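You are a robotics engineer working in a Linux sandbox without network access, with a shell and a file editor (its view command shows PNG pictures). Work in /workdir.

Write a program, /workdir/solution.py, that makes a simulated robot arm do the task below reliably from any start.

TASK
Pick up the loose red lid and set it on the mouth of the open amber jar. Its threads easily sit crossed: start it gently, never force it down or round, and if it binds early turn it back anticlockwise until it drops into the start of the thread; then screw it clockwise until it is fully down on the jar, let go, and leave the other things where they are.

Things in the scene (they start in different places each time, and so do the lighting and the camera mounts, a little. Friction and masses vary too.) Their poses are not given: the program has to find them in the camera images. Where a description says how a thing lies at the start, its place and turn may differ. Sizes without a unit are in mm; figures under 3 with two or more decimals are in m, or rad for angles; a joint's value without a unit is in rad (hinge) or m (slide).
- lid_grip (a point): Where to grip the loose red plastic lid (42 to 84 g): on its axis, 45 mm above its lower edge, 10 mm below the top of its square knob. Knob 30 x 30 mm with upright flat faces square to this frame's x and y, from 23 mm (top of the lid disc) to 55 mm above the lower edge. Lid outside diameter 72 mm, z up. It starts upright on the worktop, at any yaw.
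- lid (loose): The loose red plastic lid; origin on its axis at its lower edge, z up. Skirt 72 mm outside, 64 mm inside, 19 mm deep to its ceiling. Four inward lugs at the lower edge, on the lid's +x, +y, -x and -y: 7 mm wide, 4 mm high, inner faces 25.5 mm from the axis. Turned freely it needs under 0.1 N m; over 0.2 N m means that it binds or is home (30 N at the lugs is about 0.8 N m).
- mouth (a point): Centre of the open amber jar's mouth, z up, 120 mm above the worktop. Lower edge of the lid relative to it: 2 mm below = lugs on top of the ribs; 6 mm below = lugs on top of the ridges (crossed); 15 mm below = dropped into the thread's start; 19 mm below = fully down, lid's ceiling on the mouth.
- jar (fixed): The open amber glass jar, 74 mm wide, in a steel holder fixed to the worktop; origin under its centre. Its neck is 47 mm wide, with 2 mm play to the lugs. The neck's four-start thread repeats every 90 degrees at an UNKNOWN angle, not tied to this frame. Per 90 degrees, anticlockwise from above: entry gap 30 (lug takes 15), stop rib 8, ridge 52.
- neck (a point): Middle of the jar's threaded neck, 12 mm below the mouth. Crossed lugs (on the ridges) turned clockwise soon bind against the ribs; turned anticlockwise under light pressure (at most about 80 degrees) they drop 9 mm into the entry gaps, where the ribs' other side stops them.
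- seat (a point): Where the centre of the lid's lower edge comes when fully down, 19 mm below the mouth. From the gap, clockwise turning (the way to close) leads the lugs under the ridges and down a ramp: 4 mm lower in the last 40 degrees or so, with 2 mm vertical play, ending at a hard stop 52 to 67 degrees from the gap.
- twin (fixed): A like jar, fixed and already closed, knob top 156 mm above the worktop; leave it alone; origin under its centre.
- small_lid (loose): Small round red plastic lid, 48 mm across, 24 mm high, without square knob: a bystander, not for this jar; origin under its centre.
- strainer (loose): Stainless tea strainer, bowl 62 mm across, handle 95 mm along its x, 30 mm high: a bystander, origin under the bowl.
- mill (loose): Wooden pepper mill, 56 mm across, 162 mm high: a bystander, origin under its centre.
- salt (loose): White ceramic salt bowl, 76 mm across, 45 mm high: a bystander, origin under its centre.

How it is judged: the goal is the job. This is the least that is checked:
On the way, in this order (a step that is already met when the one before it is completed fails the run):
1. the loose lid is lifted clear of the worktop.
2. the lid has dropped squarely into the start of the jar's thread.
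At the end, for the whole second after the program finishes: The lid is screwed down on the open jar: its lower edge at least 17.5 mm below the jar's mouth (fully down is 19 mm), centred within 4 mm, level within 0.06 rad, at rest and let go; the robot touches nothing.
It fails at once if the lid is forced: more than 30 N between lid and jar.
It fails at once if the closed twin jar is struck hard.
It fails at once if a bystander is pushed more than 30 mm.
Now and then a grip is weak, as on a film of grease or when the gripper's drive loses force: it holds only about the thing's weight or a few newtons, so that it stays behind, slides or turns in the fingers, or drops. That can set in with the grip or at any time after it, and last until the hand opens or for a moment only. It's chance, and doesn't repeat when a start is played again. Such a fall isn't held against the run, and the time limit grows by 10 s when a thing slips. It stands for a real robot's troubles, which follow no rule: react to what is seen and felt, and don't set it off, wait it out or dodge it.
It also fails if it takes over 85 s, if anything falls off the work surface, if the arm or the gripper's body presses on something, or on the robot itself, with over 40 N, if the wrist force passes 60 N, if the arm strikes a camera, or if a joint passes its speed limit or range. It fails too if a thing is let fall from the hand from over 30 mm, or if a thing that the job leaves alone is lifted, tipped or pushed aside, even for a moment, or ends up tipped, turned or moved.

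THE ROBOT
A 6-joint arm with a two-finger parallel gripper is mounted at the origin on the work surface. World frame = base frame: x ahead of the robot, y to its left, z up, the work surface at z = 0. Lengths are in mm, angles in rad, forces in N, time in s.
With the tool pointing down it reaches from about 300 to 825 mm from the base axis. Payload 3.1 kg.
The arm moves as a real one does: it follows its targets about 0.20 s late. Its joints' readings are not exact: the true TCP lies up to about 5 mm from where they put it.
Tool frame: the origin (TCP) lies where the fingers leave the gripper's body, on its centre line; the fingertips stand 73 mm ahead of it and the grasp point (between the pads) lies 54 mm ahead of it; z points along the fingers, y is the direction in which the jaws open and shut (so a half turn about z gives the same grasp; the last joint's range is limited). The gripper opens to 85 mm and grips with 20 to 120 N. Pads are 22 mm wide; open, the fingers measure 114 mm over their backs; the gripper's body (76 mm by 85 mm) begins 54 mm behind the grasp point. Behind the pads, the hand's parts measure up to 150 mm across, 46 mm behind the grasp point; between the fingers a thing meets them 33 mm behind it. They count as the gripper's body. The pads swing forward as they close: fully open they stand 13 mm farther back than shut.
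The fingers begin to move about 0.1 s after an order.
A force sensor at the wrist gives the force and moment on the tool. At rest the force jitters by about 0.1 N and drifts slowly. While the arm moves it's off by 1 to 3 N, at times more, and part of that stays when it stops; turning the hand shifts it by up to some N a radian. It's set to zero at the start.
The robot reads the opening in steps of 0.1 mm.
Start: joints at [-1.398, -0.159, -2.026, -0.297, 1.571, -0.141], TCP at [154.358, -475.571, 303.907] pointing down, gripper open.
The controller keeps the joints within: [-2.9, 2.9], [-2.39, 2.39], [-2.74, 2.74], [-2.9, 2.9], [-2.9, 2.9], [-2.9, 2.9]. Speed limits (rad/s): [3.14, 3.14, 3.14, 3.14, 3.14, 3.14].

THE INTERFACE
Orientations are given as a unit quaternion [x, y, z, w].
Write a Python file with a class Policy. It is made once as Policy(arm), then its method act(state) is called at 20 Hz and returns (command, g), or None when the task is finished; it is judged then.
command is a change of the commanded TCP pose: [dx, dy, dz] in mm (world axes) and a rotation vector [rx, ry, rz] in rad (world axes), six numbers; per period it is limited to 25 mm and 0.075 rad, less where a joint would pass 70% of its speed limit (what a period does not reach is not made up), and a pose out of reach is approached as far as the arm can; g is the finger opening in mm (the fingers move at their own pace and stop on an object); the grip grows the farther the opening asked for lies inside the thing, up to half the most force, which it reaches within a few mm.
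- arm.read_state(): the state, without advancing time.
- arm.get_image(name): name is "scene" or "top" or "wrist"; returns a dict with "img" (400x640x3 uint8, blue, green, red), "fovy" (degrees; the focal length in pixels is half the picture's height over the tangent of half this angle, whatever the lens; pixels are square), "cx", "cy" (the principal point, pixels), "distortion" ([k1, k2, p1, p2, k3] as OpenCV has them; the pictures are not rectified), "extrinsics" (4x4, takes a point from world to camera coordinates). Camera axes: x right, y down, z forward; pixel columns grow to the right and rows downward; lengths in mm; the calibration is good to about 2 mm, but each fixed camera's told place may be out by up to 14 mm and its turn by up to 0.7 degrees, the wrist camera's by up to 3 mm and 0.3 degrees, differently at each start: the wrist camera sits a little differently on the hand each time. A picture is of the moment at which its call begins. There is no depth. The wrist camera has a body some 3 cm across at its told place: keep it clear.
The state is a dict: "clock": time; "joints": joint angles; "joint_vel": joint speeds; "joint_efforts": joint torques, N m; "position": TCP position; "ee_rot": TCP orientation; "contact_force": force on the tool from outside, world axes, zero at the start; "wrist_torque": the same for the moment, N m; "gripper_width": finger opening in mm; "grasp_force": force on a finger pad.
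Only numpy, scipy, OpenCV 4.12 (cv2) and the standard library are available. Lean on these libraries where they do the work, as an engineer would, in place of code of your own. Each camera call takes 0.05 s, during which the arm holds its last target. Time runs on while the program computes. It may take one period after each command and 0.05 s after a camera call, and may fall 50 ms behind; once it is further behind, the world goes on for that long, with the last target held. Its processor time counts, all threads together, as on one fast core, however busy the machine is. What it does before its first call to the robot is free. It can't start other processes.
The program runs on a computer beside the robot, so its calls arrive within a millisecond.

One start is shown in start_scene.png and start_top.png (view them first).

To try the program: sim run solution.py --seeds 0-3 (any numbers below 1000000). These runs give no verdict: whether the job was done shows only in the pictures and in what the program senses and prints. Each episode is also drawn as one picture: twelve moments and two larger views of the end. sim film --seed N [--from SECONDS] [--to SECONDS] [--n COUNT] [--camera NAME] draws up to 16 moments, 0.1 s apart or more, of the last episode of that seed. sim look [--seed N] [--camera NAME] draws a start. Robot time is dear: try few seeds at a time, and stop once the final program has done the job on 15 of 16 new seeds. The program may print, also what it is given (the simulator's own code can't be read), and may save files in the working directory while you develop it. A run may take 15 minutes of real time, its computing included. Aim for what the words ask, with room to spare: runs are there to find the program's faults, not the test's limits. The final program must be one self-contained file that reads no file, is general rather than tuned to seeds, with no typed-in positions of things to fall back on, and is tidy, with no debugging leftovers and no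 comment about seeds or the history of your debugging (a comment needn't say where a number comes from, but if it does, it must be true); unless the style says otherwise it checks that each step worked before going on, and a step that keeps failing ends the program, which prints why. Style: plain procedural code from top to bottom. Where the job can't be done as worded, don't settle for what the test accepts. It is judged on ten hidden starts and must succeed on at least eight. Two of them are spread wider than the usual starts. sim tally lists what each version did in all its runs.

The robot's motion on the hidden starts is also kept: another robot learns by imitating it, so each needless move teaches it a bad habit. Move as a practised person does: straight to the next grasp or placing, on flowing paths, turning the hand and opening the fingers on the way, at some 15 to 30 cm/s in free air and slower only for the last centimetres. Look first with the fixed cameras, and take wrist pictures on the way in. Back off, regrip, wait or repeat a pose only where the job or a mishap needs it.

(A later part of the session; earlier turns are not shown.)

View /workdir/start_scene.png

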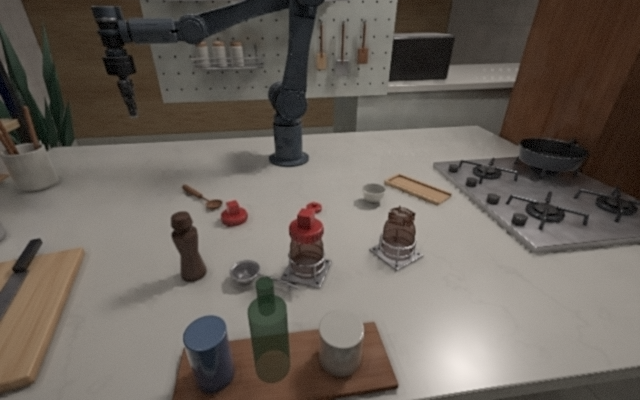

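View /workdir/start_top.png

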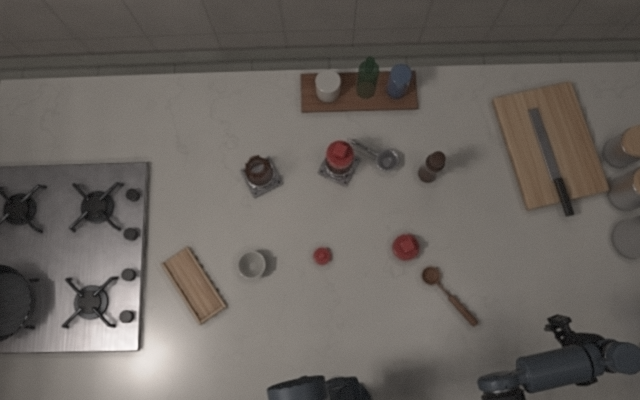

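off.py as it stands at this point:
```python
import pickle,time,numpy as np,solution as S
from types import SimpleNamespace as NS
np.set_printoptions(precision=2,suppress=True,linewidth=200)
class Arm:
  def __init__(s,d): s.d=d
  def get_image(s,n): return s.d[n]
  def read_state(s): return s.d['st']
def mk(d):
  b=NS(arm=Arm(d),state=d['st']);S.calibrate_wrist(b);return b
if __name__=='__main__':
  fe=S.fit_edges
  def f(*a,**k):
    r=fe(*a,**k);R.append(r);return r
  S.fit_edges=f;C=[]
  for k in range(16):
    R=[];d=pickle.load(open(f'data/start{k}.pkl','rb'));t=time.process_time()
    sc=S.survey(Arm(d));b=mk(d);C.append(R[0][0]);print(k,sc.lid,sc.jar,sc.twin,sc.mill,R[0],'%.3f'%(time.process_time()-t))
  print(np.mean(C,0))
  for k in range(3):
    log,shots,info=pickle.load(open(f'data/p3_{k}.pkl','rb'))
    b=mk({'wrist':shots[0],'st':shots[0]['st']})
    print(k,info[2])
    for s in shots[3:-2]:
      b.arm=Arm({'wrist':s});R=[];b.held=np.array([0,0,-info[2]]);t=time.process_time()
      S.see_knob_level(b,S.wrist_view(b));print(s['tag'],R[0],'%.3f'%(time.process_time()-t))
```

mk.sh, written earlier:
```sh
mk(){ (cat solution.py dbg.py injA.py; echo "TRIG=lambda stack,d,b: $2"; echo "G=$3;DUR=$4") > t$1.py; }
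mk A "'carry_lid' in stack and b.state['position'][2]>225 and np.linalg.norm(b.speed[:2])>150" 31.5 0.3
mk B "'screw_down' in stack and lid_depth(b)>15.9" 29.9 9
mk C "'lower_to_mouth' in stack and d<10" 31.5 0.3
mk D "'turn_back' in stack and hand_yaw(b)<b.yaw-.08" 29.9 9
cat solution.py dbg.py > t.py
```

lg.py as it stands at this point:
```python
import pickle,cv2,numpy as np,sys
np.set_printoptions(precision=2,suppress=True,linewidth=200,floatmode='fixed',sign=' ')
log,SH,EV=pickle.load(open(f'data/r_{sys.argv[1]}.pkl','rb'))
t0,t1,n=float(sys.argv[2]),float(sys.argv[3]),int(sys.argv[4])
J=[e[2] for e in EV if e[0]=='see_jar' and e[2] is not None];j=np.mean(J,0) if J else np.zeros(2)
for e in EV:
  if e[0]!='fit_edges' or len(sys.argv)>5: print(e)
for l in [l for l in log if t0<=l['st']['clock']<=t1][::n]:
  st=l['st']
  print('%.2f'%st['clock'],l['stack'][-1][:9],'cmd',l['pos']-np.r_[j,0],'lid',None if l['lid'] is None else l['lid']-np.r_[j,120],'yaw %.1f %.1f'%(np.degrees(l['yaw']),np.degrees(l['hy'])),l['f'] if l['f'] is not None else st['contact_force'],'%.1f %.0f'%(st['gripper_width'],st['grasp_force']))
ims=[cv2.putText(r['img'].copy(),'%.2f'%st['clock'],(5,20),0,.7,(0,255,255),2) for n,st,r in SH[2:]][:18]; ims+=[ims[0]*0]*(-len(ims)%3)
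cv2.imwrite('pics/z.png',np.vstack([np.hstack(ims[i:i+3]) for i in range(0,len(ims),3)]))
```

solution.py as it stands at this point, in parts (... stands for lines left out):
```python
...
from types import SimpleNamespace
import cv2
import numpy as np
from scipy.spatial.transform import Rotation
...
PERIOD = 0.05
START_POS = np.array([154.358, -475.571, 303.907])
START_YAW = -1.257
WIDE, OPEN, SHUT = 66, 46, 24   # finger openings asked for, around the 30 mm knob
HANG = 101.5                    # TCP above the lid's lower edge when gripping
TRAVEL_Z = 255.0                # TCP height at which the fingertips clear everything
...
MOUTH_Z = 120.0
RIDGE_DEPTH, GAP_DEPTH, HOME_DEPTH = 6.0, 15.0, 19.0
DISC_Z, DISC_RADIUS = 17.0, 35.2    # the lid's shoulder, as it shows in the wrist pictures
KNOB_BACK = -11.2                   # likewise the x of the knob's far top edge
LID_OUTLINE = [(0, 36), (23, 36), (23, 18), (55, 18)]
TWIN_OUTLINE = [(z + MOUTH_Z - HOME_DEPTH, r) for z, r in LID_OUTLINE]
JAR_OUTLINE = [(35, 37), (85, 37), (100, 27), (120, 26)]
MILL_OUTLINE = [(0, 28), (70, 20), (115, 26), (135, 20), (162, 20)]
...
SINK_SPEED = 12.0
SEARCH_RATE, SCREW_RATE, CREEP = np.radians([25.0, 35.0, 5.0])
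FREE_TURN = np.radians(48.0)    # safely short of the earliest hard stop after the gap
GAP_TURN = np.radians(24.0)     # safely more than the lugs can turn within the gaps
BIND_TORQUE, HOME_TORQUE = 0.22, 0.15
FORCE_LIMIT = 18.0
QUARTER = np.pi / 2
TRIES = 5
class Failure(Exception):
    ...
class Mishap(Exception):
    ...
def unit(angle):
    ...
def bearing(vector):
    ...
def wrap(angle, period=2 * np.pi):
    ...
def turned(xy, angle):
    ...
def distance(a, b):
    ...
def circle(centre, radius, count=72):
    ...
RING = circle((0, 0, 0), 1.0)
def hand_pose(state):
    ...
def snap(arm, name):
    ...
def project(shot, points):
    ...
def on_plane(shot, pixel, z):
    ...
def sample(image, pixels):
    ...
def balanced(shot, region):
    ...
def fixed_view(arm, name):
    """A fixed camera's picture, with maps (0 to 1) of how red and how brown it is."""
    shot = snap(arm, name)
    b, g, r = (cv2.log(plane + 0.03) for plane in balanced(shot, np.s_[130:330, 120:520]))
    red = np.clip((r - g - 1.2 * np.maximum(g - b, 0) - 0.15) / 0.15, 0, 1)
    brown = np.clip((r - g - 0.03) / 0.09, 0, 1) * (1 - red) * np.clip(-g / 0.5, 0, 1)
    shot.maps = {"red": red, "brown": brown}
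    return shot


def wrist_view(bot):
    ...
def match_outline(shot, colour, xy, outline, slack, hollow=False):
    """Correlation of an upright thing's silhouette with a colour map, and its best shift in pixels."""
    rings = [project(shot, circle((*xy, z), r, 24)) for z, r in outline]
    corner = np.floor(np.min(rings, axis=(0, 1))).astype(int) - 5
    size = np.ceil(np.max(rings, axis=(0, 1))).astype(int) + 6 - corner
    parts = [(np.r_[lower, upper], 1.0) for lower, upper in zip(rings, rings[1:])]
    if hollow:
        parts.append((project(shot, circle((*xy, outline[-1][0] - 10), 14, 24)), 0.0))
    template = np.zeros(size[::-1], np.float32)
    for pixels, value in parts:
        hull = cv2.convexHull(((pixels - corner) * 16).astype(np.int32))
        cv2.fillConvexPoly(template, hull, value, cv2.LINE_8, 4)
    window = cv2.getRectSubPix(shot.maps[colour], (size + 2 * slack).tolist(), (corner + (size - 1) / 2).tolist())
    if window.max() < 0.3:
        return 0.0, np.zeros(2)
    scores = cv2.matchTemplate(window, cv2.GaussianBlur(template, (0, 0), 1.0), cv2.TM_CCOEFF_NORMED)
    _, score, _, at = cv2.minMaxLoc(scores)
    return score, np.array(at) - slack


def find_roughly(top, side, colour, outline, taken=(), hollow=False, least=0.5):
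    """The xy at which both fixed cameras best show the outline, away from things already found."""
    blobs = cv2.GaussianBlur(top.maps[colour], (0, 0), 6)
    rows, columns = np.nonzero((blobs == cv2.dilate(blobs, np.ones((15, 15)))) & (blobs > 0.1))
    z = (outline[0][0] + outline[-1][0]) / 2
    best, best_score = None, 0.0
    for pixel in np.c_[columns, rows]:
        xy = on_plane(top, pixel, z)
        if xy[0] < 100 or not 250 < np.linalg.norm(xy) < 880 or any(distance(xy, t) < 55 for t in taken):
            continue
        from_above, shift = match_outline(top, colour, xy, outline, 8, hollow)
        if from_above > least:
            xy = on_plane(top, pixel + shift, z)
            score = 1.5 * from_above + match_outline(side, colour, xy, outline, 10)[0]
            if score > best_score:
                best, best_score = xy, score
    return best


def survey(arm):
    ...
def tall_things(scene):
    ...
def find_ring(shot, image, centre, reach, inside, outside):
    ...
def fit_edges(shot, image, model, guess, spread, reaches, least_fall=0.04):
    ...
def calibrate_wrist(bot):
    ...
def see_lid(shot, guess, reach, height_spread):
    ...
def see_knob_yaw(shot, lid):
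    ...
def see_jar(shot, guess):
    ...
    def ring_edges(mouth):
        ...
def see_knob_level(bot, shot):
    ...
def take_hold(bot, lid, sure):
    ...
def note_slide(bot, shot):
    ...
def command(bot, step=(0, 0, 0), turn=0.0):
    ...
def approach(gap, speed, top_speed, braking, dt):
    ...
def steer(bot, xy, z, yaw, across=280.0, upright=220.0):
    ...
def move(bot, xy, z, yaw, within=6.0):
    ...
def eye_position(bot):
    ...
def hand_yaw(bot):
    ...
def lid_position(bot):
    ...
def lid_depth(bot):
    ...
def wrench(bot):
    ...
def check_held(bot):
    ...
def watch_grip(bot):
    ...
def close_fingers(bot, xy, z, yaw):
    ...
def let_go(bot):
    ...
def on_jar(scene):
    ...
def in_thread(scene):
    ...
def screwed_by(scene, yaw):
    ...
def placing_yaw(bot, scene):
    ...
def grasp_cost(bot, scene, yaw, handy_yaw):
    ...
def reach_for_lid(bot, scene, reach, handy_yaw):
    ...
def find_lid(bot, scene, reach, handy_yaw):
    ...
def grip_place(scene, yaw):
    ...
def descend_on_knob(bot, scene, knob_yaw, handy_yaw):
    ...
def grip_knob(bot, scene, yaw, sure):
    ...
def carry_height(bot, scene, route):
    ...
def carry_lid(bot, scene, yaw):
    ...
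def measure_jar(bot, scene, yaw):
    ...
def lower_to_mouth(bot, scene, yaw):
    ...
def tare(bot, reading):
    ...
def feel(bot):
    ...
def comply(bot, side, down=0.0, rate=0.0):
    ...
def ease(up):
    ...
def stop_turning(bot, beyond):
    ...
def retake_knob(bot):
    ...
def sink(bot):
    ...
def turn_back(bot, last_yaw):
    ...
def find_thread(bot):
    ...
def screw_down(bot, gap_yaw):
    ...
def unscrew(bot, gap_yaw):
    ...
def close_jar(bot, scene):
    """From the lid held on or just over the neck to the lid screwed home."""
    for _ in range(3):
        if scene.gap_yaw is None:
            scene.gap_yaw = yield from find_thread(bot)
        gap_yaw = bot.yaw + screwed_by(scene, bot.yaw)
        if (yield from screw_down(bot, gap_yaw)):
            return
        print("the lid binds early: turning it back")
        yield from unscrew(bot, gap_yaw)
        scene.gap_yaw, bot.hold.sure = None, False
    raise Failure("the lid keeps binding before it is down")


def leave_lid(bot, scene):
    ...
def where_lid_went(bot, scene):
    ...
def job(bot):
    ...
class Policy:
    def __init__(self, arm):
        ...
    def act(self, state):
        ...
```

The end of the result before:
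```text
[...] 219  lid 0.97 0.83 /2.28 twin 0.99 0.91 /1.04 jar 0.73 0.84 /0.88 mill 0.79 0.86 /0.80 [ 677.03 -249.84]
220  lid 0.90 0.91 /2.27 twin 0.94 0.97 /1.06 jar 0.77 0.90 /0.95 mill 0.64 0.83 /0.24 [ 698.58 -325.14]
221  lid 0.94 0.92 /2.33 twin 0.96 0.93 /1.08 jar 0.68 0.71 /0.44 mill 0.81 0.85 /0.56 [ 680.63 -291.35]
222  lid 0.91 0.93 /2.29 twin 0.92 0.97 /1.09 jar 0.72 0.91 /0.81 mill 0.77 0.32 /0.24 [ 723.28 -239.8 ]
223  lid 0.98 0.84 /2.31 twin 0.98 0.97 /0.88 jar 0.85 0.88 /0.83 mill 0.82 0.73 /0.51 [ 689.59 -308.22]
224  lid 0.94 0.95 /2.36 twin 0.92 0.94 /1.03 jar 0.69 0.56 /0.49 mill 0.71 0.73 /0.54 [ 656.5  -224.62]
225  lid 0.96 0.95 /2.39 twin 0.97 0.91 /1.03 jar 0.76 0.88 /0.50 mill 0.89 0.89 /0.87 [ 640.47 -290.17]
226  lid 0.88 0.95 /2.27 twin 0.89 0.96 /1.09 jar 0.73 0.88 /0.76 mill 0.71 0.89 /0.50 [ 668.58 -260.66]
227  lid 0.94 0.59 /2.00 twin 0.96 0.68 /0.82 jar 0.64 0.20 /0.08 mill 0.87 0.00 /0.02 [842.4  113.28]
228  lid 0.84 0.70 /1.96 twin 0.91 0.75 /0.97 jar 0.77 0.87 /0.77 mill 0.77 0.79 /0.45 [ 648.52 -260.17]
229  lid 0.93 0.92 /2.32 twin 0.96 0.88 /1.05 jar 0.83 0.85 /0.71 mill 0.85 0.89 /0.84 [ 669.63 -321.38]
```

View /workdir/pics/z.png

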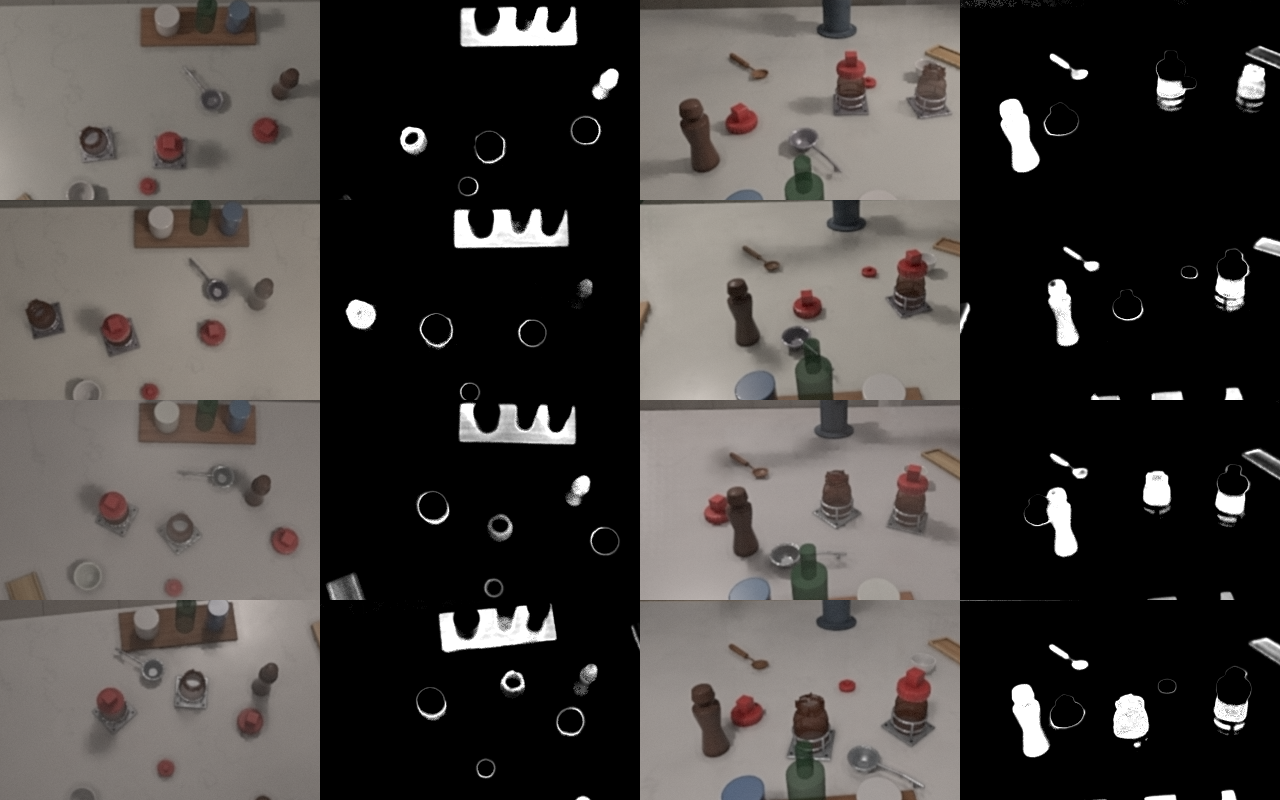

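```bash
cd /workdir && cp solution.py keep.py && python3 - <<'EOF'
s=open('solution.py').read()
for a,b in [("(r - g - 0.03) / 0.09","(r - g - 0.02) / 0.07"),("window.max() < 0.3","window.max() < 0.2"),("(blobs > 0.1)","(blobs > 0.06)"),("least=0.5)","least=0.35)"),("score = 1.5 * from_above +","score = from_above +"),("xy, outline, 10)[0]","xy, outline, 12)[0]")]:
    assert a in s; s=s.replace(a,b)
open('solution.py','w').write(s)
EOF
sed -i 's/1.5\*a\[3\]/a[3]/; s/b\[1\]==10/b[1]==12/' off3.py; python3 off3.py; python3 off.py | head -16 | awk '{print $NF}' | xargs
```

```text
0  lid 0.97 0.92 /1.89 twin 0.98 0.87 /0.93 jar 0.88 0.79 /0.39 mill 0.94 0.89 /0.79 [ 672.12 -299.38]
1  lid 0.96 0.97 /1.92 twin 0.98 0.96 /1.06 jar 0.89 0.86 /0.61 mill 0.86 0.89 /0.77 [ 631.82 -240.03]
2  lid 0.96 0.79 /1.75 twin 0.96 0.90 /0.97 jar 0.79 0.79 /0.41 mill 0.88 0.87 /0.66 [ 652.58 -237.45]
3  lid 0.97 0.94 /1.91 twin 0.96 0.95 /1.03 jar 0.94 0.89 /0.66 mill 0.88 0.88 /0.74 [ 633.51 -267.18]
4  lid 0.95 0.81 /1.77 twin 0.97 0.86 /0.94 jar 0.88 0.88 /0.65 mill 0.87 0.86 /0.66 [ 676.39 -277.1 ]
5  lid 0.93 0.88 /1.81 twin 0.97 0.80 /0.93 jar 0.87 0.82 /0.61 mill 0.81 0.90 /0.63 [ 621.88 -291.69]
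6  lid 0.97 0.97 /1.94 twin 0.97 0.95 /1.03 jar 0.91 0.85 /0.50 mill 0.93 0.93 /0.85 [ 673.1  -314.13]
7  lid 0.97 0.95 /1.92 twin 0.97 0.97 /1.04 jar 0.83 0.90 /0.47 mill 0.91 0.92 /0.94 [ 661.78 -251.53]
8  lid 0.96 0.94 /1.90 twin 0.98 0.96 /1.05 jar 0.91 0.80 /0.51 mill 0.91 0.87 /0.79 [ 660.79 -306.79]
9  lid 0.96 0.91 /1.87 twin 0.97 0.94 /1.01 jar 0.89 0.90 /0.53 mill 0.93 0.86 /0.67 [ 633.54 -243.52]
10  lid 0.93 0.90 /1.83 twin 0.97 0.90 /1.02 jar 0.79 0.82 /0.49 mill 0.87 0.83 /0.69 [ 662.54 -269.82]
11  lid 0.95 0.94 /1.88 twin 0.96 0.94 /1.04 jar 0.85 0.88 /0.63 mill 0.82 0.88 /0.64 [ 674.09 -290.74]
12  lid 0.95 0.92 /1.87 twin 0.98 0.97 /1.07 jar 0.90 0.72 /0.51 mill 0.84 0.89 /0.67 [ 591.38 -301.49]
13  lid 0.96 0.93 /1.89 twin 0.97 0.94 /1.02 jar 0.79 0.85 /0.47 mill 0.88 0.89 /0.66 [ 654.71 -279.2 ]
14  lid 0.96 0.95 /1.92 twin 0.98 0.97 /1.05 jar 0.85 0.91 /0.74 mill 0.77 0.86 /0.52 [ 676.22 -238.6 ]
15  lid 0.89 0.95 /1.84 twin 0.94 0.95 /1.08 jar 0.79 0.75 /0.49 mill 0.77 0.89 /0.64 [ 682.11 -268.73]
200  lid 0.97 0.67 /1.64 twin 0.98 0.88 /0.94 jar 0.86 0.75 /0.39 mill 0.93 0.80 /0.59 [ 662.46 -238.49]
201  lid 0.98 0.94 /1.92 twin 0.98 0.90 /0.74 jar 0.87 0.92 /0.54 mill 0.93 0.86 /0.68 [ 649.5  -317.95]
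202  lid 0.98 0.94 /1.92 twin 0.98 0.86 /0.90 jar 0.96 0.79 /0.45 mill 0.95 0.89 /0.72 [ 652.08 -301.52]
203  lid 0.95 0.74 /1.69 twin 0.98 0.95 /1.06 jar 0.87 0.87 /0.54 mill 0.90 0.88 /0.64 [ 695.29 -302.86]
204  lid 0.95 0.98 /1.94 twin 0.96 0.95 /1.03 jar 0.79 0.79 /0.34 mill 0.92 0.96 /0.93 [ 614.28 -251.14]
205  lid 0.98 0.42 /1.40 twin 0.98 0.95 /0.89 jar 0.85 0.83 /0.50 mill 0.86 0.93 /0.77 [ 668.72 -268.94]
206  lid 0.94 0.75 /1.70 twin 0.98 0.85 /0.97 jar 0.88 0.88 /0.73 mill 0.81 0.80 /0.54 [ 654.33 -265.81]
207  lid 0.97 0.98 /1.95 twin 0.94 0.96 /0.99 jar 0.82 0.88 /0.59 mill 0.85 0.94 /0.80 [ 661.01 -321.09]
208  lid 0.96 0.71 /1.66 twin 0.98 0.88 /0.96 jar 0.87 0.88 /0.62 mill 0.82 0.76 /0.44 [ 600.48 -269.92]
209  lid 0.93 0.98 /1.91 twin 0.90 0.83 /0.88 jar 0.59 0.79 /0.26 mill 0.81 0.79 /0.68 [ 657.62 -290.67]
210  lid 0.97 0.96 /1.93 twin 0.98 0.96 /1.04 jar 0.91 0.81 /0.46 mill 0.89 0.92 /0.81 [ 695.53 -316.72]
211  lid 0.97 0.86 /1.83 twin 0.99 0.86 /0.94 jar 0.95 0.90 /0.75 mill 0.86 0.78 /0.58 [ 688.72 -258.4 ]
212  lid 0.96 0.93 /1.89 twin 0.96 0.97 /1.05 jar 0.96 0.89 /0.61 mill 0.91 0.89 /0.82 [ 681.01 -313.47]
213  lid 0.92 0.96 /1.89 twin 0.96 0.94 /1.06 jar 0.86 0.82 /0.61 mill 0.80 0.84 /0.69 [ 581.14 -288.47]
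214  lid 0.94 0.94 /1.88 twin 0.95 0.90 /0.98 jar 0.84 0.91 /0.63 mill 0.83 0.89 /0.57 [ 701.14 -305.81]
215  lid 0.97 0.92 /1.89 twin 0.98 0.97 /0.80 jar 0.82 0.89 /0.52 mill 0.87 0.91 /0.65 [ 669.01 -285.49]
216  lid 0.98 0.96 /1.94 twin 0.99 0.85 /0.92 jar 0.88 0.85 /0.50 mill 0.89 0.94 /0.81 [ 698.63 -327.91]
217  lid 0.95 0.92 /1.87 twin 0.98 0.98 /1.07 jar 0.85 0.84 /0.69 mill 0.62 0.83 /0.32 [ 668.53 -257.91]
218  lid 0.97 0.96 /1.92 twin 0.98 0.86 /0.93 jar 0.82 0.91 /0.52 mill 0.95 0.90 /0.63 [ 504.57 -168.08]
219  lid 0.97 0.83 /1.80 twin 0.99 0.93 /1.01 jar 0.77 0.88 /0.50 mill 0.86 0.88 /0.81 [ 677.03 -249.84]
220  lid 0.90 0.92 /1.82 twin 0.94 0.97 /0.94 jar 0.84 0.90 /0.74 mill 0.74 0.85 /0.47 [ 698.58 -325.14]
221  lid 0.94 0.92 /1.86 twin 0.96 0.93 /0.98 jar 0.75 0.76 /0.35 mill 0.87 0.87 /0.66 [ 680.63 -291.35]
222  lid 0.91 0.93 /1.84 twin 0.92 0.97 /1.00 jar 0.77 0.92 /0.64 mill 0.84 0.41 /0.27 [ 723.28 -239.8 ]
223  lid 0.98 0.94 /1.91 twin 0.98 0.97 /0.79 jar 0.89 0.90 /0.63 mill 0.87 0.82 /0.61 [ 689.59 -308.22]
224  lid 0.94 0.95 /1.89 twin 0.92 0.94 /1.00 jar 0.75 0.72 /0.39 mill 0.80 0.84 /0.67 [ 656.5  -224.62]
225  lid 0.96 0.95 /1.91 twin 0.97 0.91 /0.99 jar 0.81 0.89 /0.44 mill 0.92 0.91 /0.82 [ 637.57 -287.35]
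226  lid 0.88 0.95 /1.83 twin 0.89 0.96 /1.05 jar 0.79 0.86 /0.55 mill 0.78 0.91 /0.63 [ 668.58 -260.66]
227  lid 0.94 0.76 /1.70 twin 0.96 0.82 /0.83 jar 0.69 0.27 /0.04 mill 0.79 0.22 /0.06 [ 709.23 -269.99]
228  lid 0.84 0.70 /1.54 twin 0.91 0.83 /0.98 jar 0.81 0.89 /0.56 mill 0.84 0.87 /0.62 [ 648.52 -260.17]
229  lid 0.93 0.92 /1.85 twin 0.96 0.88 /0.99 jar 0.85 0.85 /0.50 mill 0.89 0.94 /0.91 [ 669.63 -321.38]
0.308 0.823 0.347 0.269 0.348 2.405 0.270 0.236 0.256 0.267 0.243 0.261 0.268 0.265 0.319 0.317
```

```bash
cd /workdir && python3 - <<'EOF'
s=open('solution.py').read()
a='''        if (yield from screw_down(bot, gap_yaw)):
            return
'''
b='''        if (yield from screw_down(bot, gap_yaw)):
            print("the lid is home: %.0f degrees from the thread's start, %.1f mm below the mouth"
                  % (np.degrees(gap_yaw - bot.yaw), lid_depth(bot)))
            return
'''
assert a in s
open('solution.py','w').write(s.replace(a,b))
EOF
bash mk.sh; sim run t.py --seeds 205,218,223 2>&1 || for s in 205 218 223; do sim run t.py --seeds $s; done
```

```text
seed 205: ran (18.3 s)
  peaks (forces smoothed over 0.04 s; joint_speed as a share of its limit): {'wrist_N': 5.69, 'joint_speed': 0.29}
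  printed:
    the lid is home: 56 degrees from the thread's start, 19.0 mm below the mouth
    done: the lid is screwed down
    r_25 side 3.7 up -0.5..6.0 tq -0.05..0.29 sum 17.4 depth 19.0 ahead -1.1 top -0.2 final [649.1 303.9 100.4]
    reach_for 0.0 d0.0 y-72 | descend_o 1.7 d0.0 y26 | grip_knob 2.9 d0.0 y24 | carry_lid 3.2 d120.2 y24 | measure_j 6.2 d-59.9 y61 | lower_to_ 6.6 d-26.8 y62 | sink 7.6 d-2.7 y62 | turn_back 8.1 d2.9 y62 | sink 8.6 d5.1 y69 | turn_back 9.0 d6.8 y69 | sink 11.2 d8.7 y120 | screw_dow 12.4 d15.2 y120 | let_go 16.0 d19.1 y64 | leave_lid 16.2 d19.8 y64 | job 16.9 d-41.1 y64
seed 218: ran (16.65 s)
  peaks (forces smoothed over 0.04 s; joint_speed as a share of its limit): {'wrist_N': 8.03, 'joint_speed': 0.32}
  printed:
    the lid is home: 56 degrees from the thread's start, 19.0 mm below the mouth
    done: the lid is screwed down
    r_23 side 2.9 up -0.7..8.3 tq -0.06..0.17 sum 17.5 depth 19.0 ahead -1.3 top 0.1 final [592.  219.  101.8]
    reach_for 0.0 d0.0 y-72 | descend_o 1.9 d0.0 y25 | grip_knob 3.4 d0.0 y58 | carry_lid 3.7 d119.9 y58 | measure_j 6.0 d-26.2 y73 | lower_to_ 6.3 d-24.3 y73 | sink 7.4 d-2.0 y73 | turn_back 8.1 d6.2 y73 | sink 9.7 d8.0 y108 | screw_dow 10.7 d14.9 y108 | let_go 14.3 d18.9 y51 | leave_lid 14.6 d21.1 y52 | job 15.3 d-39.5 y52
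seed 223: ran (16.25 s)
  peaks (forces smoothed over 0.04 s; joint_speed as a share of its limit): {'wrist_N': 9.36, 'joint_speed': 0.38}
  printed:
    the lid is home: 53 degrees from the thread's start, 19.1 mm below the mouth
    done: the lid is screwed down
    r_24 side 4.1 up -0.7..8.8 tq -0.04..0.19 sum 20.0 depth 19.1 ahead 0.4 top -0.1 final [ 538.7 -116.9  102.9]
    reach_for 0.0 d0.0 y-72 | descend_o 1.6 d0.0 y14 | grip_knob 2.9 d0.0 y-8 | carry_lid 3.2 d120.1 y-8 | measure_j 4.5 d-27.2 y23 | lower_to_ 4.8 d-25.6 y40 | sink 5.9 d-1.8 y45 | turn_back 6.3 d2.6 y45 | sink 7.1 d3.0 y59 | turn_back 7.7 d6.5 y60 | sink 9.8 d7.1 y108 | screw_dow 10.9 d15.1 y108 | let_go 13.9 d19.1 y55 | leave_lid 14.1 d20.8 y55 | job 14.9 d-40.8 y55
seed 205 drawn, picture: /workdir/pics/film_49_205.png
seed 218 drawn, picture: /workdir/pics/film_49_218.png
seed 223 drawn, picture: /workdir/pics/film_49_223.png
3 run
```

View /workdir/pics/film_49_218.png

```bash
cd /workdir && sed -n '/^# -* the thread/,$p' solution.py; awk 'length>120' solution.py; python3 -m pyflakes solution.py 2>&1 | head
```

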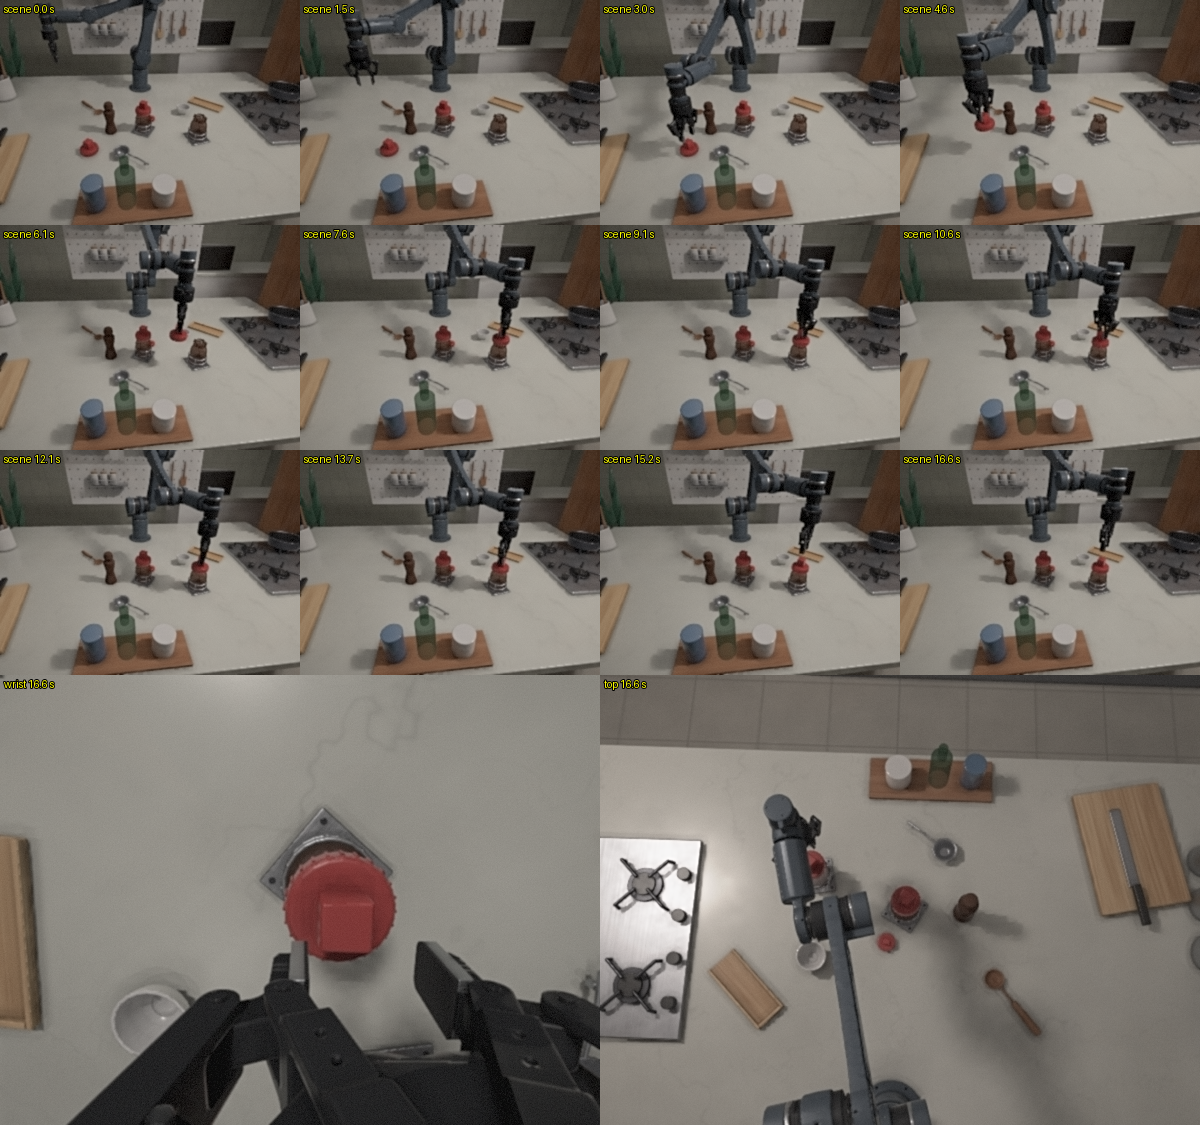

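```text
# ---------------------------------------------------------------- the thread

def tare(bot, reading):
    """Zero the sensor. Its sideways offset turns with the hand, and was nil at the start."""
    bot.zero = reading
    bot.zero_turn = np.exp(1j * hand_yaw(bot))
    swing = bot.zero_turn - np.exp(1j * START_YAW)
    bot.turning_offset = complex(*reading[:2]) * swing.conjugate() / (abs(swing) ** 2 + 0.05)


def feel(bot):
    """Sideways force, upward force and anticlockwise torque of the jar on the lid."""
    check_held(bot)
    reading = wrench(bot) - bot.zero
    offset = bot.turning_offset * (np.exp(1j * hand_yaw(bot)) - bot.zero_turn)
    side = reading[:2] - [offset.real, offset.imag]
    if np.linalg.norm(np.r_[side, reading[2]]) > FORCE_LIMIT:
        raise Mishap("the lid is jammed")
    return side, reading[2], reading[3]


def comply(bot, side, down=0.0, rate=0.0):
    """One period of sinking and of turning about the lid's axis, giving way to sideways force."""
    size = np.linalg.norm(side)
    give = side / max(size, 1e-9) * min(0.6 * max(0.0, size - 1.5), 3.0)
    swing = -bot.hold.ahead * rate * unit(bot.yaw + QUARTER)
    return command(bot, np.r_[give + swing, -down] * PERIOD, rate * PERIOD)


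def ease(up):
    """Speed at which to rise so that the pressure on the jar stays light."""
    return 0.6 * max(0.0, up - 8.5)


def stop_turning(bot, beyond):
    """Cancel the turn that the arm has still to make, and end at `beyond` from where the hand is now."""
    goal = hand_yaw(bot) + beyond
    yield command(bot, turn=np.sign(goal - bot.yaw) if abs(goal - bot.yaw) > 0.01 else 0.0)
    yield command(bot, turn=goal - bot.yaw)
    bot.speed[:] = 0


def retake_knob(bot):
    """Let the lid settle level on the jar, and close the fingers on its knob again."""
    while bot.hold.regrips < 4:
        bot.hold.regrips += 1
        bot.hold.sure = False
        yield from let_go(bot)
        note_slide(bot, wrist_view(bot))
        z = bot.pos[2]
        if abs(bot.hold.hang - HANG) > 4:
            z = lid_position(bot)[2] + HANG
            yield from move(bot, bot.pos, z, bot.yaw, within=2.5)
        firm = yield from close_fingers(bot, bot.pos, z, bot.yaw)
        check_held(bot)
        if firm:
            note_slide(bot, wrist_view(bot))
            return
    raise Mishap("taking the knob again doesn't help")


def sink(bot):
    """Lower the lid until it rests lightly on the jar."""
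    side, up, _ = feel(bot)
    pending = 0.0   # descent that is ordered but that the arm has still to make
    while up < 2.0 + 0.3 * np.linalg.norm(side):
        if lid_depth(bot) > HOME_DEPTH + 25:
            raise Failure("the lid meets no jar")
        speed = SINK_SPEED * (0.7 if GAP_DEPTH - 3 < lid_depth(bot) < GAP_DEPTH + 2 else 1.0)
        yield comply(bot, side, down=speed)
        pending = min(pending + speed * PERIOD, 0.18 * speed)
        side, up, _ = feel(bot)
    yield command(bot, (0, 0, pending))
    bot.speed[:] = 0
    yield command(bot)


def turn_back(bot, last_yaw):
    """Turn anticlockwise under light pressure until the lugs lose their support; True if they are stopped."""
    # Unless the lid is known to sit crossed it may be in the gaps, with the ribs close ahead.
    creep_to = bot.yaw + (0.0 if bot.hold.sure else GAP_TURN)
    pressure = 0.0
    while bot.yaw < last_yaw:
        side, up, torque = feel(bot)
        pressure = max(up, 0.98 * pressure)
        if torque < -BIND_TORQUE:
            yield from stop_turning(bot, np.radians(-3))
            return True
        if up < max(1.5, 0.3 * pressure) or bot.hold.weak_for:
            yield from stop_turning(bot, min(np.radians(2), bot.yaw - hand_yaw(bot)))
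            break
        yield comply(bot, side, down=-ease(up), rate=CREEP if bot.yaw < creep_to else SEARCH_RATE)
    return False


def find_thread(bot):
    """Set the lid down and turn it back until it is in the thread's start; returns the yaw of that start.

    With a sure hold the depth shows when it has dropped in. Otherwise it is
    turned on until the ribs stop it, which they only do in the gaps.
    """
    last_yaw = min(bot.yaw + np.radians(110), bearing(bot.pos) + 2.8)
    stopped = False
    for _ in range(12):
        yield from sink(bot)
        depth = lid_depth(bot)
        crossed = depth < RIDGE_DEPTH + 3.5
        bot.hold.sure &= crossed or abs(depth - GAP_DEPTH) < 2.5
        if not crossed and (bot.hold.sure or stopped):
            bot.hold.hang += GAP_DEPTH - depth
            bot.hold.sure = True
            return bot.yaw - (np.radians(9) if stopped else 0.0)
        if bot.yaw >= last_yaw:
            break
        stopped = yield from turn_back(bot, last_yaw)
        if stopped or bot.hold.weak_for:
            print("the lid is at the ribs:" if stopped else "the grip is weak:", "taking the knob again")
            yield from retake_knob(bot)
    raise Mishap("the lid doesn't drop into the thread")


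def screw_down(bot, gap_yaw):
    """Turn clockwise, following the ramp, until the lid stops; True if it is then fully down."""
    while gap_yaw - bot.yaw < np.radians(80):
        side, up, torque = feel(bot)
        down_ramp = bot.hold.sure and lid_depth(bot) > HOME_DEPTH - 1.3
        if torque > (HOME_TORQUE if down_ramp else BIND_TORQUE):
            yield from stop_turning(bot, np.radians(0.3))
            return (down_ramp or not bot.hold.sure) and gap_yaw - bot.yaw > np.radians(45)
        if bot.hold.weak_for:
            # Let go on the ramp, the lid may run on by itself, so it has to be looked at before a new grip.
            yield from stop_turning(bot, np.radians(2))
            raise Mishap("the grip is weak")
        rate = np.clip(CREEP + 4 * (FREE_TURN - (gap_yaw - bot.yaw)), CREEP, SCREW_RATE)
        down = min(2.0 * max(0.0, 1.8 - up), 5.0) - ease(up)
        yield comply(bot, side, down, -rate)
    raise Mishap("the knob turns in the fingers")


def unscrew(bot, gap_yaw):
    """Turn a lid that binds back to the thread's start, letting the ramp lift it."""
    while bot.yaw < gap_yaw:
        side, up, torque = feel(bot)
        if torque < -BIND_TORQUE:
            yield from stop_turning(bot, np.radians(-2))
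            return
        rate = np.clip(3 * (gap_yaw - bot.yaw), CREEP, 0.5 * SEARCH_RATE)
        yield comply(bot, side, -min(max(0.0, up - 5), 6.0), rate)


def close_jar(bot, scene):
    """From the lid held on or just over the neck to the lid screwed home."""
    for _ in range(3):
        if scene.gap_yaw is None:
            scene.gap_yaw = yield from find_thread(bot)
        gap_yaw = bot.yaw + screwed_by(scene, bot.yaw)
        if (yield from screw_down(bot, gap_yaw)):
            print("the lid is home: %.0f degrees from the thread's start, %.1f mm below the mouth"
                  % (np.degrees(gap_yaw - bot.yaw), lid_depth(bot)))
            return
        print("the lid binds early: turning it back")
        yield from unscrew(bot, gap_yaw)
        scene.gap_yaw, bot.hold.sure = None, False
    raise Failure("the lid keeps binding before it is down")


def leave_lid(bot, scene):
    """Let go, draw the fingers up off the knob, and check that the lid is seen down on the jar."""
    yield from let_go(bot)
    seat = np.r_[scene.jar, bot.worktop + MOUTH_Z - HOME_DEPTH]
    yield from move(bot, bot.pos, seat[2] + HANG + 65, bot.yaw)
    lid = see_lid(wrist_view(bot), seat, 6, 8.0)
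    if lid is not None and (distance(lid, seat) > 4 or lid[2] > seat[2] + 3.5):
        raise Mishap("the lid is not fully down")


# ---------------------------------------------------------------- the job

def where_lid_went(bot, scene):
    """After a mishap: update the lid's likely place, and say how far round it to search."""
    if bot.hold is None:
        return 40
    lid = lid_position(bot)
    if distance(lid, scene.jar) < 45 and lid[2] > MOUTH_Z / 2:
        scene.lid = np.r_[scene.jar, MOUTH_Z - 10]
        return 30
    if lid[2] < 70 and distance(lid, scene.lid) < 30:
        return 40
    scene.lid = np.r_[lid[:2], bot.worktop]
    return 130


def job(bot):
    scene = survey(bot.arm)
    calibrate_wrist(bot)
    reach = 40
    handy_yaw = 0.3 * START_YAW + 0.7 * placing_yaw(bot, scene)
    for attempt in range(TRIES):
        bot.hold = None
        try:
            lid, knob_yaw = yield from find_lid(bot, scene, reach, handy_yaw)
            if attempt == 0:
                first_place = lid
                # The top camera is out by much the same everywhere.
                for xy, _, _ in tall_things(scene):
                    xy += (lid - scene.lid)[:2]
            scene.lid = lid
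            if not in_thread(scene):
                scene.gap_yaw = None
            yaw = yield from descend_on_knob(bot, scene, knob_yaw, handy_yaw)
            flat_on_worktop = distance(scene.lid, first_place) < 25
            if flat_on_worktop:
                bot.worktop = scene.lid[2]
            untouched = yield from grip_knob(bot, scene, yaw, flat_on_worktop)

            if on_jar(scene) and lid_depth(bot) > 4 and distance(scene.lid, scene.jar) < 5:
                tare(bot, untouched)
            else:
                yaw = placing_yaw(bot, scene)
                yield from carry_lid(bot, scene, yaw)
                yield from measure_jar(bot, scene, yaw)
                yield from lower_to_mouth(bot, scene, yaw)
            yield from close_jar(bot, scene)
            yield from leave_lid(bot, scene)
            break
        except Mishap as mishap:
            print("trying again:", mishap)
            reach = where_lid_went(bot, scene)
            yield from let_go(bot)
            handy_yaw = bot.yaw
    else:
        raise Failure("the lid is still not on after %d tries" % TRIES)
    print("done: the lid is screwed down")


class Policy:
    def __init__(self, arm):
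        self.bot = SimpleNamespace(arm=arm, state=None, elapsed=PERIOD, pos=START_POS.copy(), yaw=START_YAW,
                                   speed=np.zeros(4), opening=85.0, worktop=0.0, hold=None)
        self.steps = job(self.bot)

    def act(self, state):
        if self.bot.state is not None:
            self.bot.elapsed = np.clip(state["clock"] - self.bot.state["clock"], PERIOD, 1.7 * PERIOD)
        self.bot.state = state
        try:
            return next(self.steps, None)
        except Failure as failure:
            print("giving up:", failure)
            return None
```

```bash
cd /workdir && python3 - <<'EOF'
s=open('solution.py').read()
a='''            if on_jar(scene) and lid_depth(bot) > 4 and distance(scene.lid, scene.jar) < 5:
'''
b='''            if in_thread(scene) or (on_jar(scene) and lid_depth(bot) > 4 and distance(scene.lid, scene.jar) < 5):
'''
assert a in s
open('solution.py','w').write(s.replace(a,b))
EOF
sim run solution.py --seeds 300-307
```

```text
seed 300: ran (15.8 s)
  peaks (forces smoothed over 0.04 s; joint_speed as a share of its limit): {'wrist_N': 6.91, 'joint_speed': 0.32}
  printed:
    the lid is home: 57 degrees from the thread's start, 19.1 mm below the mouth
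    done: the lid is screwed down
seed 301: ran (15.05 s)
  peaks (forces smoothed over 0.04 s; joint_speed as a share of its limit): {'wrist_N': 5.9, 'joint_speed': 0.24}
  printed:
    the lid is home: 56 degrees from the thread's start, 19.0 mm below the mouth
    done: the lid is screwed down
seed 302: ran (17.45 s)
  peaks (forces smoothed over 0.04 s; joint_speed as a share of its limit): {'wrist_N': 7.06, 'joint_speed': 0.38}
  printed:
    the lid is home: 57 degrees from the thread's start, 19.1 mm below the mouth
    done: the lid is screwed down
seed 303: ran (13.35 s)
  peaks (forces smoothed over 0.04 s; joint_speed as a share of its limit): {'wrist_N': 4.55, 'joint_speed': 0.25}
  printed:
    the lid is home: 57 degrees from the thread's start, 18.9 mm below the mouth
    done: the lid is screwed down
seed 304: ran (15.25 s)
  peaks (forces smoothed over 0.04 s; joint_speed as a share of its limit): {'wrist_N': 7.16, 'joint_speed': 0.36}
  printed:
    the lid is home: 56 degrees from the thread's start, 19.0 mm below the mouth
    done: the lid is screwed down
seed 305: ran (17.3 s)
  peaks (forces smoothed over 0.04 s; joint_speed as a share of its limit): {'wrist_N': 9.79, 'joint_speed': 0.39}
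  printed:
    the lid is home: 54 degrees from the thread's start, 19.0 mm below the mouth
    done: the lid is screwed down
seed 306: ran (17.3 s)
  peaks (forces smoothed over 0.04 s; joint_speed as a share of its limit): {'wrist_N': 9.79, 'joint_speed': 0.32}
  printed:
    the lid is home: 54 degrees from the thread's start, 19.1 mm below the mouth
    done: the lid is screwed down
seed 307: ran (16.25 s)
  peaks (forces smoothed over 0.04 s; joint_speed as a share of its limit): {'wrist_N': 5.6, 'joint_speed': 0.4}
  printed:
    the lid is home: 54 degrees from the thread's start, 19.0 mm below the mouth
    done: the lid is screwed down
seed 300 drawn, picture: /workdir/pics/film_57_300.png
seed 301 drawn, picture: /workdir/pics/film_57_301.png
seed 302 drawn, picture: /workdir/pics/film_57_302.png
seed 303 drawn, picture: /workdir/pics/film_57_303.png
seed 304 drawn, picture: /workdir/pics/film_57_304.png
seed 305 drawn, picture: /workdir/pics/film_57_305.png
seed 306 drawn, picture: /workdir/pics/film_57_306.png
seed 307 drawn, picture: /workdir/pics/film_57_307.png
8 run
```

```bash
cd /workdir && sim run solution.py --seeds 308-315; sim tally | tail -9; python3 - <<'EOF'
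import cv2,glob,numpy as np
ims=[]
for s in range(300,316):
    f=sorted(glob.glob(f'pics/film_*_{s}.png'))[-1];im=cv2.imread(f)
    a=im[450:675,900:1200];b=cv2.resize(im[675:,100:550],(225,225))
    ims.append(cv2.putText(np.hstack([a,b]),str(s),(305,20),0,.6,(0,255,255),2))
cv2.imwrite('pics/z.png',np.vstack([np.hstack(ims[i:i+4]) for i in range(0,16,4)]))
EOF
```

View /workdir/pics/z.png

```text
seed 308: ran (17.8 s)
  peaks (forces smoothed over 0.04 s; joint_speed as a share of its limit): {'wrist_N': 12.01, 'joint_speed': 0.41}
  printed:
    the lid is home: 55 degrees from the thread's start, 19.1 mm below the mouth
    done: the lid is screwed down
seed 309: ran (16.45 s)
  peaks (forces smoothed over 0.04 s; joint_speed as a share of its limit): {'wrist_N': 6.97, 'joint_speed': 0.42}
  printed:
    the lid is home: 52 degrees from the thread's start, 19.1 mm below the mouth
    done: the lid is screwed down
seed 310: ran (22.65 s)
  peaks (forces smoothed over 0.04 s; joint_speed as a share of its limit): {'wrist_N': 10.65, 'joint_speed': 0.44}
  printed:
    the grip is weak: taking the knob again
    the lid is at the ribs: taking the knob again
    the lid is home: 52 degrees from the thread's start, 19.0 mm below the mouth
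    done: the lid is screwed down
seed 311: ran (14.4 s)
  peaks (forces smoothed over 0.04 s; joint_speed as a share of its limit): {'wrist_N': 6.29, 'joint_speed': 0.39}
  printed:
    the lid is home: 54 degrees from the thread's start, 19.0 mm below the mouth
    done: the lid is screwed down
seed 312: ran (17.55 s)
  peaks (forces smoothed over 0.04 s; joint_speed as a share of its limit): {'wrist_N': 9.76, 'joint_speed': 0.24}
  printed:
    the lid is home: 56 degrees from the thread's start, 19.1 mm below the mouth
    done: the lid is screwed down
seed 313: ran (16.8 s)
  peaks (forces smoothed over 0.04 s; joint_speed as a share of its limit): {'wrist_N': 6.83, 'joint_speed': 0.28}
  printed:
    the lid is home: 57 degrees from the thread's start, 19.0 mm below the mouth
    done: the lid is screwed down
seed 314: ran (17.05 s, 0.35 s of it while the program computed)
  peaks (forces smoothed over 0.04 s; joint_speed as a share of its limit): {'wrist_N': 9.04, 'joint_speed': 0.25}
  printed:
    the lid is home: 58 degrees from the thread's start, 19.1 mm below the mouth
    done: the lid is screwed down
seed 315: ran (16.55 s)
  peaks (forces smoothed over 0.04 s; joint_speed as a share of its limit): {'wrist_N': 10.99, 'joint_speed': 0.25}
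  printed:
    the lid is home: 57 degrees from the thread's start, 19.0 mm below the mouth
    done: the lid is screwed down
seed 308 drawn, picture: /workdir/pics/film_65_308.png
seed 309 drawn, picture: /workdir/pics/film_65_309.png
seed 310 drawn, picture: /workdir/pics/film_65_310.png
seed 311 drawn, picture: /workdir/pics/film_65_311.png
seed 312 drawn, picture: /workdir/pics/film_65_312.png
seed 313 drawn, picture: /workdir/pics/film_65_313.png
seed 314 drawn, picture: /workdir/pics/film_65_314.png
seed 315 drawn, picture: /workdir/pics/film_65_315.png
8 run
version 9, tB.py: 1 runs, on seeds 11; peak wrist force 14 N, highest fall 0 mm, largest shift of a thing to be left alone 0 mm
version 10, tC.py: 2 runs, on seeds 12-13; peak wrist force 21 N, highest fall 3 mm, largest shift of a thing to be left alone 0 mm
version 11, tD.py: 1 runs, on seeds 10; peak wrist force 8 N, highest fall 0 mm, largest shift of a thing to be left alone 0 mm
version 12, tB.py: 1 runs, on seeds 11; peak wrist force 7 N, highest fall 0 mm, largest shift of a thing to be left alone 0 mm
version 13, tD.py: 1 runs, on seeds 10; peak wrist force 9 N, highest fall 0 mm, largest shift of a thing to be left alone 0 mm
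version 14, tA.py: 1 runs, on seeds 12; peak wrist force 11 N, highest fall 92 mm, largest shift of a thing to be left alone 0 mm
version 15, tC.py: 1 runs, on seeds 13; peak wrist force 13 N, highest fall 3 mm, largest shift of a thing to be left alone 0 mm
version 16, t.py: 3 runs, on seeds 205,218,223; peak wrist force 9 N, highest fall 0 mm, largest shift of a thing to be left alone 0 mm
version 17, solution.py as it stands: 16 runs, on seeds 300-315; peak wrist force 12 N, highest fall 0 mm, largest shift of a thing to be left alone 0 mm
```

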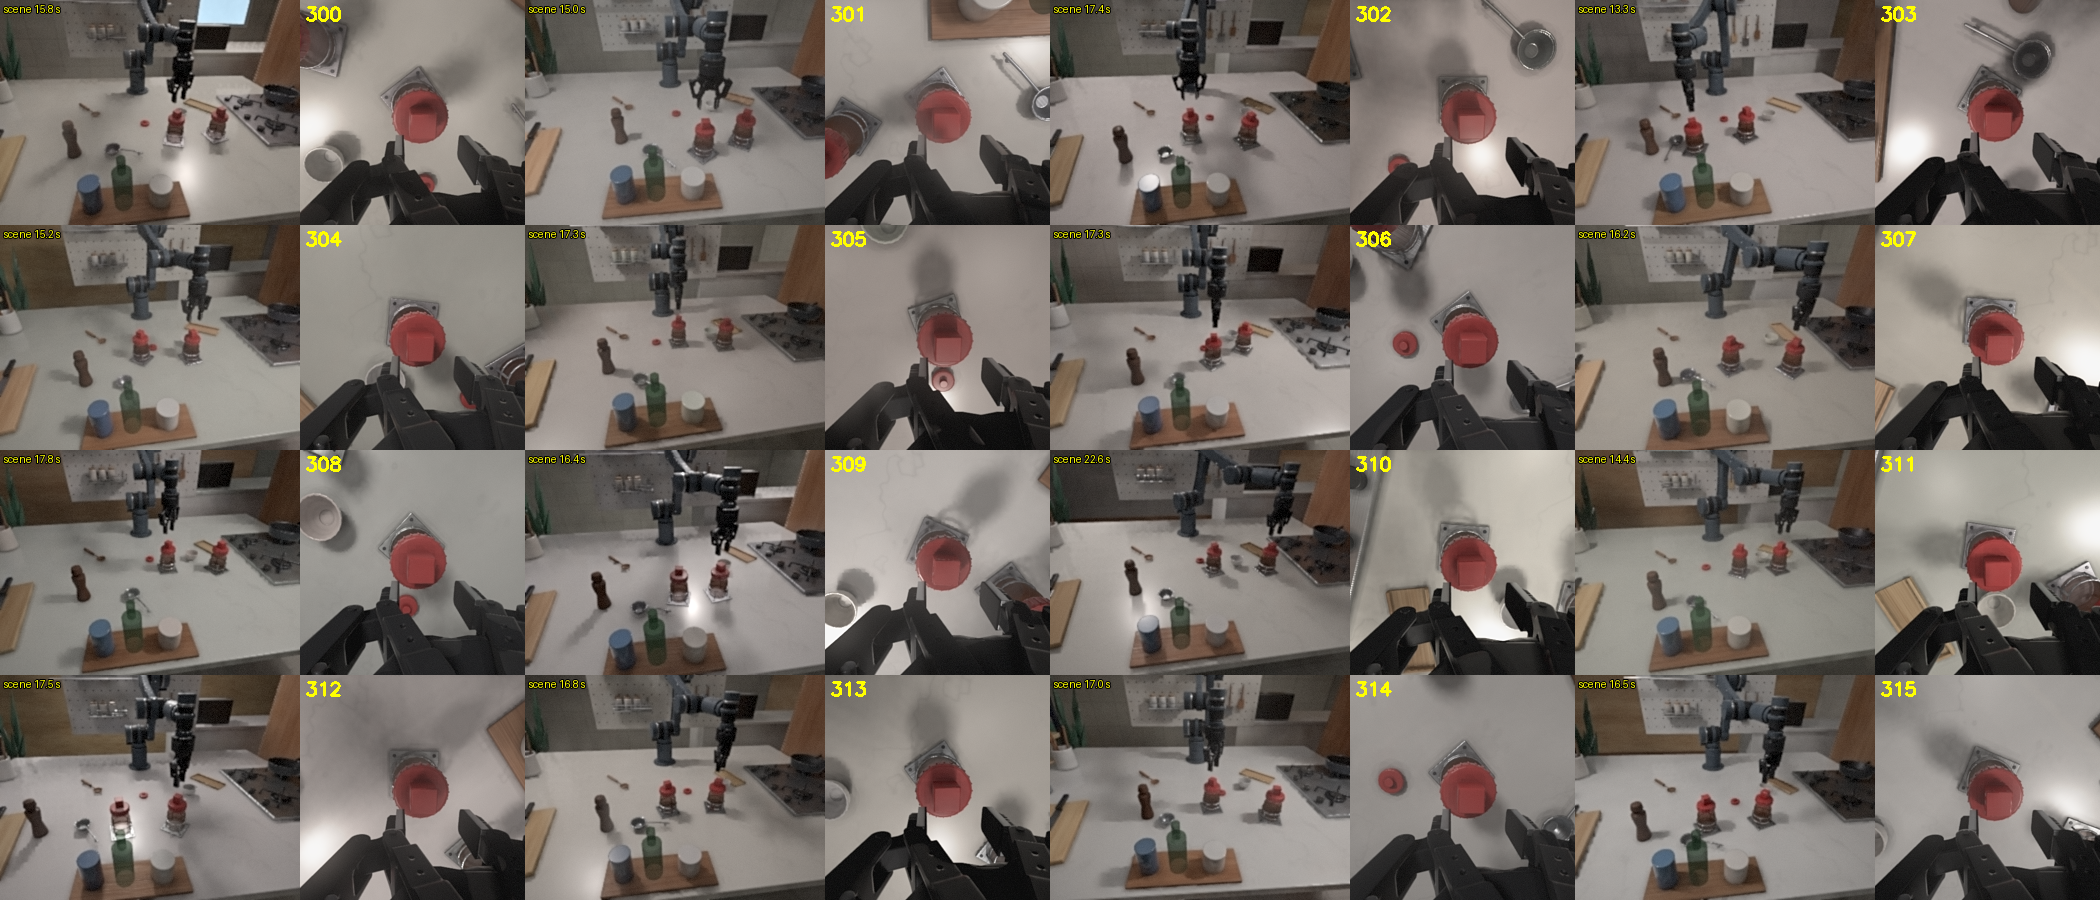

